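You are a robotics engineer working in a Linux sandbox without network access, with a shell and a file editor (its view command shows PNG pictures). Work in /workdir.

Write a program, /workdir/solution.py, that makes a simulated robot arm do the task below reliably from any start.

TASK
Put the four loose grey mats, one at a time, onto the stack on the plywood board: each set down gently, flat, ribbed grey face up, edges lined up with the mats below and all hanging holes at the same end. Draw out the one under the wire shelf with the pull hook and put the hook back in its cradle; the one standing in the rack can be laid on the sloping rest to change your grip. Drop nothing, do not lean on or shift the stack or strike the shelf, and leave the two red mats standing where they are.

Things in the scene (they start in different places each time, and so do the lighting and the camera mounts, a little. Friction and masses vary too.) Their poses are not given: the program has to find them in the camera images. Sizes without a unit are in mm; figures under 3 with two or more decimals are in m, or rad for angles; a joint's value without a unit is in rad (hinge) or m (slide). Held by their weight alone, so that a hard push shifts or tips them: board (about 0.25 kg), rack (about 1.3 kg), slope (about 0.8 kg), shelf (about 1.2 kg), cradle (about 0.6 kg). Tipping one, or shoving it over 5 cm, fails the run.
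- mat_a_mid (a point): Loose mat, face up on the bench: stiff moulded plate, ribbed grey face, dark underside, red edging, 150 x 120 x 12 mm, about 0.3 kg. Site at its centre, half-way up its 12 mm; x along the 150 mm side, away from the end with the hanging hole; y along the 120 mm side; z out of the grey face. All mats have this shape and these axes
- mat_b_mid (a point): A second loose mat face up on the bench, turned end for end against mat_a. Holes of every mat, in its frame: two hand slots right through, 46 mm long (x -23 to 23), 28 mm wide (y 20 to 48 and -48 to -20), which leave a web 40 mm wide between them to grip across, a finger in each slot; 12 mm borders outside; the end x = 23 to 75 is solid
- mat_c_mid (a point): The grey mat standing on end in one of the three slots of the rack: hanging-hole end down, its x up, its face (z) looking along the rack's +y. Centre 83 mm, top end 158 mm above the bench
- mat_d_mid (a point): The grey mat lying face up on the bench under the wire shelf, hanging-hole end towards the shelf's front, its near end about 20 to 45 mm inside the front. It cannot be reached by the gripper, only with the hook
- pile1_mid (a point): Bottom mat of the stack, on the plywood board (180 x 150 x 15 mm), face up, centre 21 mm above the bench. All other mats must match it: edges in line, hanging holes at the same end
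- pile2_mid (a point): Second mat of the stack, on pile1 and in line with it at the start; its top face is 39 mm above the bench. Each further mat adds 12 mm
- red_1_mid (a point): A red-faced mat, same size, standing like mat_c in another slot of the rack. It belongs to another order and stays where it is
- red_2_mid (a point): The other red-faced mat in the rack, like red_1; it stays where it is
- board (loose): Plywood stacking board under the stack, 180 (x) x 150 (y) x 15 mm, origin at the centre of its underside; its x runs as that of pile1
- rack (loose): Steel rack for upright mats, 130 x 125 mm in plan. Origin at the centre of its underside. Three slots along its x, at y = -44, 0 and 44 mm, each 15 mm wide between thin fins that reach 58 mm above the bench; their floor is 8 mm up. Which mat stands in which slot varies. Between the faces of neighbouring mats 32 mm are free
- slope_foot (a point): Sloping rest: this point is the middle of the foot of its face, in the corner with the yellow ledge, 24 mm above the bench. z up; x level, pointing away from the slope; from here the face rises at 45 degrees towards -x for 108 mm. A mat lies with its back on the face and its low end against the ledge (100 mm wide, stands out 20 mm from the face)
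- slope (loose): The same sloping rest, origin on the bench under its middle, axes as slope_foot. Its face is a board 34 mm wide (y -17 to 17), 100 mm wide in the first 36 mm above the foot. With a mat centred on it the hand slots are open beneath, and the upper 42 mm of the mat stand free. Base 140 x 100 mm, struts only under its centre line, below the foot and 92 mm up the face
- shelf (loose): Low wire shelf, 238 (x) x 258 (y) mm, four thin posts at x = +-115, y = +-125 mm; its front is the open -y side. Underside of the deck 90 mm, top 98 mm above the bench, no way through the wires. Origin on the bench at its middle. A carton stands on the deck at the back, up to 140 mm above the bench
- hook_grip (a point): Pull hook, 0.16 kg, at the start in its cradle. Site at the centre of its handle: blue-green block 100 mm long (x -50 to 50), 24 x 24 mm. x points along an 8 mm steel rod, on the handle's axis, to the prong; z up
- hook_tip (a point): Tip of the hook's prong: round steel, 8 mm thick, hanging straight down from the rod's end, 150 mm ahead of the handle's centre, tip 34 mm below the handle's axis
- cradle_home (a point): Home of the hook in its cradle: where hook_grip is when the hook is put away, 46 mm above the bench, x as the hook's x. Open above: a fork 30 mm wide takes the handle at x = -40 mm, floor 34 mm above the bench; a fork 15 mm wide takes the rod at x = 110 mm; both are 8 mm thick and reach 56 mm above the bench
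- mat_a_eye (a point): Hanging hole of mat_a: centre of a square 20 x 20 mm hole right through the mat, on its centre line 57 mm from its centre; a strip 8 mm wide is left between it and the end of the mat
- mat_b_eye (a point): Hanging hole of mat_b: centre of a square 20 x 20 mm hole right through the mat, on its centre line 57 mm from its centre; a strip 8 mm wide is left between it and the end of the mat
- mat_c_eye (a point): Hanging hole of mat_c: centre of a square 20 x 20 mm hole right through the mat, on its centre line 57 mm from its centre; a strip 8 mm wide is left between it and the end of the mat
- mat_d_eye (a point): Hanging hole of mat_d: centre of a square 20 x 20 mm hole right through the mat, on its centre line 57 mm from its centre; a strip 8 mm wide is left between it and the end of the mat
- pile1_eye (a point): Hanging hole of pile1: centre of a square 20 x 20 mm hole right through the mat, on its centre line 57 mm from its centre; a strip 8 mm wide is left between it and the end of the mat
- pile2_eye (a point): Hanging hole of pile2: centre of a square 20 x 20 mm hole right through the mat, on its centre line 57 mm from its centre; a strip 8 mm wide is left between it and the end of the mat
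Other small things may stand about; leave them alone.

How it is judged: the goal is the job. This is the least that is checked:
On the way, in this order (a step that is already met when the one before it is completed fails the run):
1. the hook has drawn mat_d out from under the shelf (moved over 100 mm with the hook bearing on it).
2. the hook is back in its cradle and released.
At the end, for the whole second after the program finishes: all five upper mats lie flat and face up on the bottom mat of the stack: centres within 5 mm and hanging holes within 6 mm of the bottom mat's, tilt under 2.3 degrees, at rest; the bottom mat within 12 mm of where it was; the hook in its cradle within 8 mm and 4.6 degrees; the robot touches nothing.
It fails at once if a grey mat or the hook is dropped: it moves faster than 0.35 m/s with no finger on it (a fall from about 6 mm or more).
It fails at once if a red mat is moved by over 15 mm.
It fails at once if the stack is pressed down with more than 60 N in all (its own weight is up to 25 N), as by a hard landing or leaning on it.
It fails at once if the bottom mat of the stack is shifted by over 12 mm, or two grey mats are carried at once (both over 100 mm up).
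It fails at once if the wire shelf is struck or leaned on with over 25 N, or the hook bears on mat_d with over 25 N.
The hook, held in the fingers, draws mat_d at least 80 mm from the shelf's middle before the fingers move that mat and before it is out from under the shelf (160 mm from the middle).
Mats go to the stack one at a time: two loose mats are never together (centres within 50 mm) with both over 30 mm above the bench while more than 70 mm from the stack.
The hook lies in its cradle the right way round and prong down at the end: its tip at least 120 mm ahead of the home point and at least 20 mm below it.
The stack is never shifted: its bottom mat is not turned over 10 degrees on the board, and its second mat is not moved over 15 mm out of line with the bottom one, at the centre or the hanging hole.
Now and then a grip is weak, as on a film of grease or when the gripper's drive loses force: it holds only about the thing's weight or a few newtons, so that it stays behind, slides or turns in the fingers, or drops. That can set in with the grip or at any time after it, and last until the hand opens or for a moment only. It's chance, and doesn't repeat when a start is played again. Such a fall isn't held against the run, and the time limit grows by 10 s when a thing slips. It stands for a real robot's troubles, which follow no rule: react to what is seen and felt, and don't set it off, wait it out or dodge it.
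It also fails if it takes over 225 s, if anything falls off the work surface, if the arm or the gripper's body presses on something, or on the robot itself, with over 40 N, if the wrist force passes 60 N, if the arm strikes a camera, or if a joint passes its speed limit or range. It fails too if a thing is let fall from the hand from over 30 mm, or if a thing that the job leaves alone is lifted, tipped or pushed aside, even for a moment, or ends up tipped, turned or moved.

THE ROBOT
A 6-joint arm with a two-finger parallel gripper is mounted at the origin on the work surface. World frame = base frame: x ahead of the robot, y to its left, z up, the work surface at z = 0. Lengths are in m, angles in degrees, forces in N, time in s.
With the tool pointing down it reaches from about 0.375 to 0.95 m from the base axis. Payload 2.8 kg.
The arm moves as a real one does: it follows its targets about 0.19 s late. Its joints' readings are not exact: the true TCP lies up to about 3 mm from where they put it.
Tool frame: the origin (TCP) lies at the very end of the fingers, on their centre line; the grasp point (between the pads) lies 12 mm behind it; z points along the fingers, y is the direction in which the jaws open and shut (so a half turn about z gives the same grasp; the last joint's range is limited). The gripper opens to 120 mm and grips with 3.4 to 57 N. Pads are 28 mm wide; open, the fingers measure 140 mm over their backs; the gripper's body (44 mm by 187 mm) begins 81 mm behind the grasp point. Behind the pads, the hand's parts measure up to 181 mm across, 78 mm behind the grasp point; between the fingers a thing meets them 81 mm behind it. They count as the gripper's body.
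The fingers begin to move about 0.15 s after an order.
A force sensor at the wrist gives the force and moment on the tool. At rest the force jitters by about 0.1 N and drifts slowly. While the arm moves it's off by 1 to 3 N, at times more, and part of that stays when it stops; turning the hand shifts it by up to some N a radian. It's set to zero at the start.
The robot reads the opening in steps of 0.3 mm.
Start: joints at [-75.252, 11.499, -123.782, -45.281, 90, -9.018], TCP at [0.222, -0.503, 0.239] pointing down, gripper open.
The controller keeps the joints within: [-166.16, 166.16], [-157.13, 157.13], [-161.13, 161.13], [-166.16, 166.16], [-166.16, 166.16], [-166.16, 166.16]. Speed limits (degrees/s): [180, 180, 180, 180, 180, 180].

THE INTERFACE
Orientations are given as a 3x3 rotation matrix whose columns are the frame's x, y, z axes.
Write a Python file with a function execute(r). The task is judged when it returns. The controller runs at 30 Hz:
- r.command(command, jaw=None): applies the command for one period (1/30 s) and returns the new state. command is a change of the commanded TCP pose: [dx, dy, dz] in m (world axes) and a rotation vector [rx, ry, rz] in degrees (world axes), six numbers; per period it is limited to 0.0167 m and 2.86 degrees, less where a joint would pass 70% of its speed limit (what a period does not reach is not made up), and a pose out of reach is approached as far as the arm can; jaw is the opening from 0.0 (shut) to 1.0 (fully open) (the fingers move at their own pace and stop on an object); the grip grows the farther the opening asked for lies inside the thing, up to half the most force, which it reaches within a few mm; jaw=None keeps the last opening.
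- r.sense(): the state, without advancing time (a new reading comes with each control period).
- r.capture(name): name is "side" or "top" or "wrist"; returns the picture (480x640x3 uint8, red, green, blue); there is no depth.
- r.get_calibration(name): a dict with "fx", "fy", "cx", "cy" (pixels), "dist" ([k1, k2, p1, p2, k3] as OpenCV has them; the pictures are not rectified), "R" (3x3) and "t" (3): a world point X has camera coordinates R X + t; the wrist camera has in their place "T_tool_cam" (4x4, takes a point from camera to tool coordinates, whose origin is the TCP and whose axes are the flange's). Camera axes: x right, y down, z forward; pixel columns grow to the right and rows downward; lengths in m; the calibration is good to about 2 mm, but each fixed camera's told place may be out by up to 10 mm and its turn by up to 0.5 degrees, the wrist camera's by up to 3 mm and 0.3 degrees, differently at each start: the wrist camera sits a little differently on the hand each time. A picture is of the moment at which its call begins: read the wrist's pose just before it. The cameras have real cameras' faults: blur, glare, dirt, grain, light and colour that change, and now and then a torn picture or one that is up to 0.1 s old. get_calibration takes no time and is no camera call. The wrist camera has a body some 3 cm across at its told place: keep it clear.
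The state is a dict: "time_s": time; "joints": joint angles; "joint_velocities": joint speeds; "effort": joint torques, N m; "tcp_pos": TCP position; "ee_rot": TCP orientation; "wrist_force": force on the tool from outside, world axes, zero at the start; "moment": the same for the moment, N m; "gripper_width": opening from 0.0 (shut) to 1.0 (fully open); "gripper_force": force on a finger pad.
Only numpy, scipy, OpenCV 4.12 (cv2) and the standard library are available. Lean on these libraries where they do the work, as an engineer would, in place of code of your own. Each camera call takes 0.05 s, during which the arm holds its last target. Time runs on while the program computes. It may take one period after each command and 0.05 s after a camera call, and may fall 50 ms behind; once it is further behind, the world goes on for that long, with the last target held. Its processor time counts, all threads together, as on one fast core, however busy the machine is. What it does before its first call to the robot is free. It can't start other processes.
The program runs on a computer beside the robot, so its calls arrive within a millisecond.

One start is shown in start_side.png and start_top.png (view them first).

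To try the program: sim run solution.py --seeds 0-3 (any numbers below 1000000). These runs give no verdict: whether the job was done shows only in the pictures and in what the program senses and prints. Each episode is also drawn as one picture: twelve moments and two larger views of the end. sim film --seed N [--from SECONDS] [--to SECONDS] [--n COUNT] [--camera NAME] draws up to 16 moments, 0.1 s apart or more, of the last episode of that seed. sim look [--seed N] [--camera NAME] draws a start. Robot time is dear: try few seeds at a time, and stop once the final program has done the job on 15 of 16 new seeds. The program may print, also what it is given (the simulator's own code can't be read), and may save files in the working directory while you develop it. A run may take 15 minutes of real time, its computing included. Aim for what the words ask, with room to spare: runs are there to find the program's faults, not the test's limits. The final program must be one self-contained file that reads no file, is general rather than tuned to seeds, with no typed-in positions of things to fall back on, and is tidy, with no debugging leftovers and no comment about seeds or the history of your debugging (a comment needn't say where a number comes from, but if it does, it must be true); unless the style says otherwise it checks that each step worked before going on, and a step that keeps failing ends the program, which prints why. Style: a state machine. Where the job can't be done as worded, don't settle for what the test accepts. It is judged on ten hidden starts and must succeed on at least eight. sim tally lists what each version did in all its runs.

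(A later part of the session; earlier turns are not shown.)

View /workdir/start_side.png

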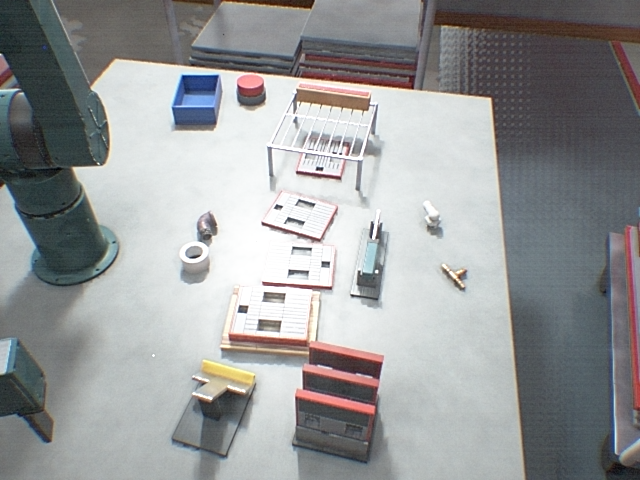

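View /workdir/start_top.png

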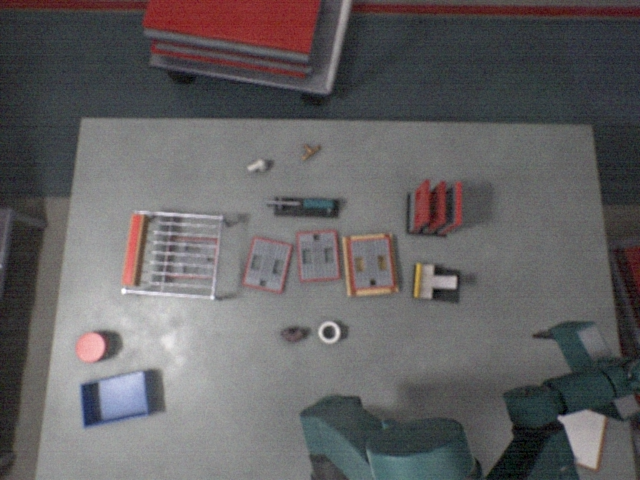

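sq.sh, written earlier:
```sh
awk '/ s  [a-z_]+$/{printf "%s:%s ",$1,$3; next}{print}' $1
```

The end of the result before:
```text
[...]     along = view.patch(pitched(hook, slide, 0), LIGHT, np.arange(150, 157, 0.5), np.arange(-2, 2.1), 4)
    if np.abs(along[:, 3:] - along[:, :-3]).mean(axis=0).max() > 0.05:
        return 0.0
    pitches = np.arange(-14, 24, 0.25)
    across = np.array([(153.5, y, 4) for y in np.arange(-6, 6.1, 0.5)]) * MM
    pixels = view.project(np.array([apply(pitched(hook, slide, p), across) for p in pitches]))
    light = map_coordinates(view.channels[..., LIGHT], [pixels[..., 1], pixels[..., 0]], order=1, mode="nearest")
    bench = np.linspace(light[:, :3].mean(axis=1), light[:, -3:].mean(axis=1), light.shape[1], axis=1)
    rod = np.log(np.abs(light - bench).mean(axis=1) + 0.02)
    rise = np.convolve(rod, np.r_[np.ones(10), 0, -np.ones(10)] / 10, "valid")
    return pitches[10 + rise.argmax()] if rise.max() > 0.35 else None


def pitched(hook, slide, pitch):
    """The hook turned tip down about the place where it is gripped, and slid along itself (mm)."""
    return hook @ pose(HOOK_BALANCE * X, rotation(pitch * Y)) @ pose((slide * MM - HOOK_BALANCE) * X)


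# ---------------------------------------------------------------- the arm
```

```bash
cd /workdir && wc -l dev/p*.py && cat dev/p1_vision.py
```

```bash
cd /workdir && cat dev/p2_arm.py; cat dev/sq.sh; sim tally
```

```bash
cd /workdir && head -c 29000 dev/p3_job.py
```

```bash
cd /workdir && tail -c +29001 dev/p3_job.py
```

```text
  448 dev/p1_vision.py
  200 dev/p2_arm.py
  756 dev/p3_job.py
    7 dev/probe.py
 1411 total
"""Stack four grey mats: two from the bench, one from under the shelf, one from the rack.

The top camera gives a rough plan of the bench. The wrist camera, whose mount is
calibrated on the stack, measures each thing by fitting its edges. A state machine
(class Job) does the work; each state checks its result and names the next state.
Lengths are in m and angles in degrees unless a name or comment says otherwise.
"""
from collections import Counter, namedtuple

import cv2
import numpy as np
from scipy.ndimage import map_coordinates
from scipy.optimize import least_squares
from scipy.spatial.transform import Rotation

MM = 0.001
X, Y, Z = np.eye(3)

MAT_LENGTH, MAT_WIDTH, MAT_THICKNESS = 150 * MM, 120 * MM, 12 * MM
EDGING = 4.0            # mm, width of the red band round a mat's face
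EYE_X = -57 * MM
FIRST_STACK_TOP = 39 * MM
RACK_TOP, RACK_PITCH = 158 * MM, 44 * MM
SLOPE_FOOT_Z, LEDGE_TOP = 24 * MM, 35 * MM
HOOK_HOME_Z = 46 * MM
HOOK_TIP = np.array([150, 0, -34]) * MM
HANDLE_COLOUR_END = 38  # mm; a dark collar covers the rest of the handle
HOOK_BALANCE = 24 * MM  # where along the handle the hook is gripped, near its centre of mass
CARTON_TOP, CARTON_Y = 140 * MM, 100 * MM    # its y in the shelf's frame


# ---------------------------------------------------------------- geometry

def rotation(vector):
    return cv2.Rodrigues(np.radians(np.asarray(vector, float)))[0]


def pose(position=(0, 0, 0), orientation=np.eye(3)):
    T = np.eye(4)
    T[:3, :3], T[:3, 3] = orientation, position
    return T


def level_pose(x, y, z, yaw):
    return pose((x, y, z), rotation(yaw * Z))


def apply(T, points):
    return np.asarray(points) @ T[:3, :3].T + T[:3, 3]


def shifted(T, offset):
    """T moved by an offset in world axes."""
    return pose(offset) @ T


def yaw_of(T):
    return np.degrees(np.arctan2(T[1, 0], T[0, 0]))


def wrap(angle):
    return (angle + 180) % 360 - 180


def angle_between(a, b):
    return np.degrees(np.arccos(np.clip(a @ b, -1, 1)))


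def unit(v):
    return v / np.linalg.norm(v)


def distance(A, B):
    """Horizontal distance between two poses."""
    return np.linalg.norm(A[:2, 3] - B[:2, 3])


HALF_TURN = pose(orientation=rotation(180 * Z))


# ---------------------------------------------------------------- pictures

RED, YELLOW, TEAL, LIGHT = range(4)


class Camera:
    """Intrinsics of one camera; turns its pictures into undistorted colour channels."""

    def __init__(self, calibration):
        c = calibration
        self.K = np.array([[c["fx"], 0, c["cx"]], [0, c["fy"], c["cy"]], [0, 0, 1]])
        self.maps = cv2.initUndistortRectifyMap(
            self.K, np.asarray(c["dist"], float), None, self.K, (640, 480), cv2.CV_32FC1)

    def channels(self, picture):
        """Redness, yellowness, tealness and brightness, with the bench taken as neutral grey."""
        rgb = cv2.remap(picture, *self.maps, cv2.INTER_LINEAR, borderMode=cv2.BORDER_REPLICATE)
        rgb = cv2.GaussianBlur(rgb.astype(np.float32), (0, 0), 0.7)
        sample = rgb[:400:8, ::8].reshape(-1, 3) + 1
        tint = sample / sample.mean(axis=1, keepdims=True)
        neutral = (np.ptp(tint, axis=1) < 0.5) & (sample.min(axis=1) >= np.median(sample.min(axis=1)))
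        white = np.median(sample[neutral] if neutral.any() else sample, axis=0)
        r, g, b = (plane / w for plane, w in zip(cv2.split(rgb), white))
        return cv2.merge([r - g - np.maximum(g - b, 0), np.minimum(r, g) - b,
                          np.minimum(g, b) - r - 0.5 * np.abs(g - b), (r + g + b) / 3])


class View:
    """One picture with the place of its camera: carrier (the tool or the world) times mount."""

    def __init__(self, camera, picture, mount, carrier=np.eye(4), clear=None):
        self.K, self.mount, self.carrier = camera.K, mount, carrier
        self.channels = camera.channels(picture)
        self.clear = np.ones((480, 640), np.uint8) if clear is None else clear
        self.colours = np.maximum(self.channels, 0) / (self.channels[..., LIGHT:] + 0.25)
        self.colours[..., LIGHT] = self.channels[..., LIGHT]
        self.colours *= self.clear[..., None]

    @property
    def place(self):
        return self.carrier @ self.mount

    def project(self, points, mount=None):
        place = self.place if mount is None else self.carrier @ mount
        q = (points - place[:3, 3]) @ place[:3, :3] @ self.K.T
        return q[..., :2] / np.maximum(q[..., 2:], 1e-3)

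    def sees(self, pixels):
        u, v = np.moveaxis(np.round(pixels).astype(int), -1, 0)
        inside = (u >= 2) & (u < 638) & (v >= 2) & (v < 478)
        return inside & (self.clear[np.clip(v, 0, 479), np.clip(u, 0, 639)] > 0)

    def rectify(self, T, half, step, image=None):
        """The x-y plane of T, 2 * half + 1 cells square, x along the columns and y along the rows."""
        M = np.linalg.inv(self.place) @ T
        cells = np.array([[step, 0, -half * step], [0, step, -half * step], [0, 0, 1]])
        return cv2.warpPerspective(self.colours if image is None else image,
                                   self.K @ M[:3, [0, 1, 3]] @ cells, (2 * half + 1,) * 2,
                                   flags=cv2.INTER_LINEAR | cv2.WARP_INVERSE_MAP)

    def patch(self, T, channel, xs, ys, z):
        """Values of a channel on a grid (mm, in frame T); NaN where it is out of sight."""
        gx, gy = np.meshgrid(xs, ys)
        pixels = self.project(apply(T, np.stack([gx, gy, np.full(gx.shape, z)], -1) * MM))
        values = map_coordinates(self.colours[..., channel], [pixels[..., 1], pixels[..., 0]], order=1)
        return np.where(self.sees(pixels), values, np.nan)


def hand_mask(K, mount, opening):
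    """1 where the wrist camera sees past the fingers and the gripper's body."""
    clear = np.ones((480, 640), np.uint8)
    to_camera = np.linalg.inv(mount)
    inner = opening / 2 / MM
    for side in (-1, 1):
        finger = [(x, side * (inner + y), z) for x in (-16, 15)
                  for y, z in ((-2, 1), (10, 1), (-2, -80), (16, -80))]
        knuckle = [(x, side * (inner + y), z) for x in (-20, 19) for y in (-4, 40) for z in (-82, -95)]
        for corners in (finger, knuckle):
            q = apply(to_camera, np.array(corners) * MM) @ K.T
            cv2.fillConvexPoly(clear, cv2.convexHull((q[:, :2] / q[:, 2:]).astype(np.int32)), 0)
    q = K @ apply(to_camera, np.array([21, 0, -93]) * MM)
    clear[int(q[1] / q[2]):] = 0
    return clear


# ---------------------------------------------------------------- rough search
# A pattern scores a place from box(channel, x0, x1, y0, y1): the mean colour of a
# rectangle, in mm, in the frame of the thing looked for.

def geometric_mean(parts):
    return np.prod([np.maximum(p, 0.002) for p in parts], axis=0) ** np.float32(1 / len(parts))


def mat_pattern(box):
    sides = []
    for s in (-1, 1):
        sides.append(box(RED, 69 * s, 77 * s, -50, 50) - box(RED, 52 * s, 62 * s, -45, 45))
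        for t in (-1, 1):
            sides.append(box(RED, 0, 65 * t, 54 * s, 62 * s) - box(RED, 0, 58 * t, 37 * s, 47 * s))
    return geometric_mean([side / (1 + 4 * np.abs(side)) for side in sides]) - box(RED, -55, 55, -42, 42) / 2


def ledge_pattern(box):
    bar = np.minimum(box(YELLOW, -10, 10, -48, 0), box(YELLOW, -10, 10, 0, 48))
    beyond = np.maximum(box(YELLOW, -10, 10, -75, -55), box(YELLOW, -10, 10, 55, 75))
    return bar - beyond - box(YELLOW, 14, 24, -48, 48) - box(RED, -30, 30, -50, 50)


def handle_pattern(box):
    bar = np.minimum(box(TEAL, -44, 0, -11, 11), box(TEAL, 0, 44, -11, 11))
    beside = np.maximum(box(TEAL, -44, 44, -36, -20), box(TEAL, -44, 44, 20, 36))
    return bar - beside - box(TEAL, -66, -50, -11, 11) / 2 - box(TEAL, 50, 66, -11, 11) / 2


def rack_pattern(box):
    bars = [box(RED, 0, 58 * s, y - 6, y + 6) for y in (-44, 0, 44) for s in (-1, 1)]
    around = box(RED, -58, 58, 54, 64) + box(RED, -58, 58, -64, -54)
    return geometric_mean(bars) - around / 4 - box(YELLOW, -58, 58, -50, 50)


def carton_pattern(box):
    def warm(*rectangle):
        return box(RED, *rectangle) + box(YELLOW, *rectangle)

    bar = geometric_mean([warm(x, x + 45, y, y + 20) for x in (-90, -45, 0, 45) for y in (-20, 0)])
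    return bar - np.maximum(warm(-90, 90, 50, 70), warm(-90, 90, -70, -50))


PATTERN_REACH = 96 * MM


def search(view, pattern, centre, radius, step, yaws, count=1, allowed=None):
    """The best places (level poses, at the height of centre) for a pattern, best first."""
    n, border = int(radius / step), int(PATTERN_REACH / step) + 2
    size = 2 * n + 1
    grid = np.stack(np.meshgrid(*[np.arange(-n, n + 1) * step] * 2), -1)
    found = []
    for yaw in yaws:
        frame = level_pose(*centre, yaw)
        planes, means = cv2.split(view.rectify(frame, n + border, step)), {}

        def box(channel, x0, x1, y0, y1):
            (x0, x1), (y0, y1) = sorted((x0, x1)), sorted((y0, y1))
            w, h = (int((b - a) * MM / step / 2) * 2 + 1 for a, b in ((x0, x1), (y0, y1)))
            if (channel, w, h) not in means:
                means[channel, w, h] = cv2.blur(planes[channel], (w, h))
            u, v = (border + round((a + b) / 2 * MM / step) for a, b in ((x0, x1), (y0, y1)))
            return means[channel, w, h][v:v + size, u:u + size]

        score = np.float32(pattern(box))
        rows, columns = np.nonzero((score == cv2.dilate(score, np.ones((9, 9)))) & (score > 0.004))
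        points = grid[rows, columns] @ frame[:2, :2].T + frame[:2, 3]
        found += [(s, p, yaw) for s, p in zip(score[rows, columns], points)]
    best = []
    for _, p, yaw in sorted(found, key=lambda f: -f[0]):
        T = level_pose(*p, centre[2], yaw)
        if (allowed is None or allowed(T)) and all(distance(T, B) > 0.07 for B in best):
            best.append(T)
            if len(best) == count:
                break
    return best


# ---------------------------------------------------------------- edge fitting

# Sample points on a thing's edges. Across an edge, along `inward`, `channel` rises
# (or just changes, if it is LIGHT). `group` numbers the straight edge a point is on.
Edges = namedtuple("Edges", "points along inward channel group")
Fit = namedtuple("Fit", "pose support")     # support: the share found of each edge, NaN if out of sight
# The axes (see nudged) along which a fit may move a thing.
FLAT, UPRIGHT, BETWEEN_PADS, FREE = (0, 1, 5), (0, 1, 2, 5), (0, 1, 2, 4, 5), (0, 1, 2, 3, 4, 5)


def edges(lines):
    """Edges from (start, end, inward, channel) in mm."""
    parts = []
    for group, (a, b, inward, channel) in enumerate(lines):
        a, b = np.array(a) * MM, np.array(b) * MM
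        n = max(6, int(np.linalg.norm(b - a) / (4 * MM)))
        parts.append((np.linspace(a, b, n), np.tile(unit(b - a), (n, 1)), np.tile(inward, (n, 1)),
                      np.full(n, channel), np.full(n, group)))
    return Edges(*map(np.concatenate, zip(*parts)))


RIM_X, RIM_Y = 75 - EDGING, 60 - EDGING
MAT_EDGES = edges([((3 - RIM_X, s * RIM_Y, 6), (RIM_X - 3, s * RIM_Y, 6), s * Y, RED) for s in (-1, 1)]
                  + [((s * RIM_X, 3 - RIM_Y, 6), (s * RIM_X, RIM_Y - 3, 6), s * X, RED) for s in (-1, 1)])
NEAR_END = 2    # the edge of MAT_EDGES at the hanging hole

MAT_END_EDGES = edges([((75, -56, s * 6), (75, 56, s * 6), -s * Z, RED) for s in (-1, 1)]
                      + [((75, s * 60, -4), (75, s * 60, 4), -s * Y, RED) for s in (-1, 1)])

# The narrow side of a mat gripped by its top end, as the wrist camera sees it (side y = +60).
MAT_SIDE_EDGES = edges([((75, 24, s * 6.15), (75, 58, s * 6.15), -s * Z, RED) for s in (-1, 1)]
                       + [((-70, 60, s * 6.15), (70, 60, s * 6.15), -s * Z, RED) for s in (-1, 1)]
                       + [((-75, 60, -4), (-75, 60, 4), -Y, RED)])

SLOPE_UP, SLOPE_OUT = unit(Z - X), unit(Z + X)


def on_slope(up, y, out):
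    return up * SLOPE_UP + y * Y + out * SLOPE_OUT


SLOPE_EDGES = edges(
    [(on_slope(-6, -47, 20), on_slope(-6, 47, 20), -X, YELLOW)]
    + [(on_slope(0, s * 50, 4), on_slope(0, s * 50, 20), -s * Y, YELLOW) for s in (-1, 1)]
    + [(on_slope(42, s * 17, 0), on_slope(104, s * 17, 0), Y, LIGHT) for s in (-1, 1)]
    + [(on_slope(8, s * 50, 0), on_slope(33, s * 50, 0), Y, LIGHT) for s in (-1, 1)])

HANDLE_EDGES = edges([((-46, s * 12, 11), (35, s * 12, 11), -s * Y, TEAL) for s in (-1, 1)]
                     + [((HANDLE_COLOUR_END, -9, 12), (HANDLE_COLOUR_END, 9, 12), -X, TEAL),
                        ((-50, -9, 11), (-50, 9, 11), X, TEAL)])


def find_edges(view, model, T, reach):
    """Looks across each model edge for the edge in the picture, up to `reach` pixels away.

    Returns the pixels found, the normals there, which points were found, and which are in sight.
    """
    points = apply(T, model.points)
    pixels = view.project(points)
    along = view.project(points + model.along @ T[:3, :3].T * MM) - pixels
    inward = view.project(points + model.inward @ T[:3, :3].T * MM) - pixels
    along /= np.linalg.norm(along, axis=1, keepdims=True) + 1e-9
    normal = along[:, ::-1] * (1, -1)
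    normal *= np.where(np.sum(normal * inward, axis=1) < 0, -1, 1)[:, None]
    offsets = np.arange(-reach - 2, reach + 3)
    line = pixels[:, None] + offsets[None, :, None] * normal[:, None]
    rows = np.arange(len(points))
    profile = 0
    for side in (-1.5, 0, 1.5):
        where = np.float32(np.clip(line + side * along[:, None], -10, 1000))
        profile = profile + cv2.remap(view.channels, where, None, cv2.INTER_LINEAR)[rows, :, model.channel] / 3
    rise = profile[:, 2:] - profile[:, :-2]
    rise = np.where(model.channel[:, None] == LIGHT, np.abs(rise) / 2, rise)
    rise *= view.sees(line[:, 2:]) & view.sees(line[:, :-2])
    peak = (rise[:, 1:-1] >= rise[:, :-2]) & (rise[:, 1:-1] > rise[:, 2:])
    k = np.argmax(rise[:, 1:-1] * peak * np.exp(-0.5 * (offsets[2:-2] / reach) ** 2), axis=1) + 1
    a, b, c = rise[rows, k - 1], rise[rows, k], rise[rows, k + 1]
    shift = offsets[k + 1] + np.clip(0.5 * (a - c) / np.minimum(a - 2 * b + c, -1e-6), -0.5, 0.5)
    in_sight = view.sees(pixels - 2 * normal) & view.sees(pixels + 2 * normal)
    return pixels + shift[:, None] * normal, normal, in_sight & peak[rows, k - 1] & (b > 0.03), in_sight


def nudged(T, change, axes):
    """T moved along and turned about some of its own axes (0-2 in mm, 3-5 in degrees)."""
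    full = np.zeros(6)
    full[list(axes)] = change
    return T @ pose(full[:3] * MM, rotation(full[3:]))


def edge_errors(view, model, T, found, mount=None):
    target, normal, hit, _ = found
    return np.sum((view.project(apply(T, model.points[hit]), mount) - target[hit]) * normal[hit], axis=1)


def fit(views, model, T, axes, reaches=(9, 5, 3)):
    """Moves T along the given axes until the model's edges lie on those in the views."""
    for reach in reaches:
        found = [find_edges(v, model, T, reach) for v in views]

        def errors(change):
            moved = nudged(T, change, axes)
            return np.concatenate([edge_errors(v, model, moved, f) for v, f in zip(views, found)]
                                  + [0.05 * change])

        T = nudged(T, least_squares(errors, np.zeros(len(axes)), loss="cauchy", f_scale=reach / 5,
                                    max_nfev=8, xtol=1e-3, ftol=1e-3).x, axes)
    good, seen = np.zeros((2, model.group[-1] + 1))
    for v in views:
        _, _, hit, in_sight = found = find_edges(v, model, T, 3)
        np.add.at(good, model.group[hit], np.abs(edge_errors(v, model, T, found)) < 1.2)
        np.add.at(seen, model.group, in_sight)
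    return Fit(T, np.where(seen >= 4, good / np.maximum(seen, 1), np.nan))


def calibrate_mount(views, T):
    """The wrist camera's mount and the pose of a level mat that best explain several views of it."""
    told = views[0].mount
    trust = np.array([0.5, 0.5, 0.5, 5, 5, 5])
    change = np.zeros(6)
    for _ in range(2):
        fits = [fit([v], MAT_EDGES, T, UPRIGHT).pose for v in views]
        found = [find_edges(v, MAT_EDGES, F, 3) for v, F in zip(views, fits)]

        def errors(p):
            mount, mat = nudged(told, p[:6], FREE), nudged(T, p[6:], FLAT)
            return np.concatenate([edge_errors(v, MAT_EDGES, mat, f, mount) for v, f in zip(views, found)]
                                  + [trust * p[:6]])

        p = least_squares(errors, np.r_[change, 0, 0, 0], loss="soft_l1", max_nfev=20).x
        change, T = p[:6], nudged(T, p[6:], FLAT)
    return nudged(told, change, FREE), T


def rim_found(result, share=0.5, sides=3):
    """Whether a fit of MAT_EDGES rests on enough of the rim."""
    return np.sum(result.support >= share) >= sides and not np.any(result.support < share / 3)


def rib_contrast(view, T):
    """How much darker the ribs are than the face on the +x end of a mat (the hole's end has none)."""
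    ribs = np.array([-45, -34, -23, 23, 34, 45])
    on, left, right = (view.patch(T, LIGHT, range(51, 66, 2), ribs + dy, 6) for dy in (0, -4.5, 4.5))
    contrast = 1 - on / np.maximum(np.minimum(left, right), 0.02)
    contrast = contrast[np.isfinite(contrast)]
    return np.median(contrast) if contrast.size >= 8 else np.nan


def right_way_round(view, T):
    """T or its half turn, whichever has x pointing away from the hole; None if no ribs show."""
    ahead, behind = rib_contrast(view, T), rib_contrast(view, T @ HALF_TURN)
    if not abs(ahead - behind) > 0.05:
        return None
    return T if ahead > behind else T @ HALF_TURN


def rim_candidates(view):
    """Poses, at any tilt, of mats that would explain the four-sided patches enclosed by red."""
    red = cv2.dilate(np.uint8(view.colours[..., RED] > 0.08), np.ones((3, 3)))
    contours, tree = cv2.findContours(red, cv2.RETR_CCOMP, cv2.CHAIN_APPROX_SIMPLE)
    rim = np.array([(RIM_X, RIM_Y, 0), (RIM_X, -RIM_Y, 0), (-RIM_X, -RIM_Y, 0), (-RIM_X, RIM_Y, 0)]) * MM
    for contour, links in zip(contours, tree[0] if contours else ()):
        hull = cv2.convexHull(contour, clockwise=False)
        if links[3] < 0 or cv2.contourArea(hull) < 2500 or len(hull) < 4:
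            continue
        corners = cv2.approxPolyN(hull, 4).reshape(-1, 2).astype(float)
        for first in range(2 if len(corners) == 4 else 0):
            _, turns, moves, errors = cv2.solvePnPGeneric(
                rim, np.roll(corners, first, axis=0), view.K, None, flags=cv2.SOLVEPNP_IPPE)
            for turn, move, error in zip(turns, moves, errors):
                T = view.place @ pose(move.ravel(), cv2.Rodrigues(turn)[0])
                if T[:3, 2] @ (view.place[:3, 3] - T[:3, 3]) < 0:
                    T = T @ pose(orientation=rotation(180 * X))
                if error[0] < 4:
                    yield T @ pose(-MAT_THICKNESS / 2 * Z)


def hook_slide(view, hook):
    """How far (mm) the handle's coloured part ends ahead of where a pose puts it; None if there is none."""
    xs = np.arange(10, 72, 0.5)
    teal = np.nan_to_num(view.patch(hook, TEAL, xs, np.arange(-6, 7, 2), 12)).mean(axis=0)
    fall = teal[:-6] - teal[6:]
    if fall.max() < 0.025:
        return None
    strong = np.maximum(fall - fall.max() / 2, 0) * (np.abs(np.arange(len(fall)) - fall.argmax()) < 8)
    return np.average(xs[3:-3], weights=strong) - HANDLE_COLOUR_END


def hook_pitch(view, hook, slide):
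    """How far the held hook is turned tip down, going by where the rod ends; None if that does not show."""
    along = view.patch(pitched(hook, slide, 0), LIGHT, np.arange(150, 157, 0.5), np.arange(-2, 2.1), 4)
    if np.abs(along[:, 3:] - along[:, :-3]).mean(axis=0).max() > 0.05:
        return 0.0
    pitches = np.arange(-14, 24, 0.25)
    across = np.array([(153.5, y, 4) for y in np.arange(-6, 6.1, 0.5)]) * MM
    pixels = view.project(np.array([apply(pitched(hook, slide, p), across) for p in pitches]))
    light = map_coordinates(view.channels[..., LIGHT], [pixels[..., 1], pixels[..., 0]], order=1, mode="nearest")
    bench = np.linspace(light[:, :3].mean(axis=1), light[:, -3:].mean(axis=1), light.shape[1], axis=1)
    rod = np.log(np.abs(light - bench).mean(axis=1) + 0.02)
    rise = np.convolve(rod, np.r_[np.ones(10), 0, -np.ones(10)] / 10, "valid")
    return pitches[10 + rise.argmax()] if rise.max() > 0.35 else None


def pitched(hook, slide, pitch):
    """The hook turned tip down about the place where it is gripped, and slid along itself (mm)."""
    return hook @ pose(HOOK_BALANCE * X, rotation(pitch * Y)) @ pose((slide * MM - HOOK_BALANCE) * X)
```

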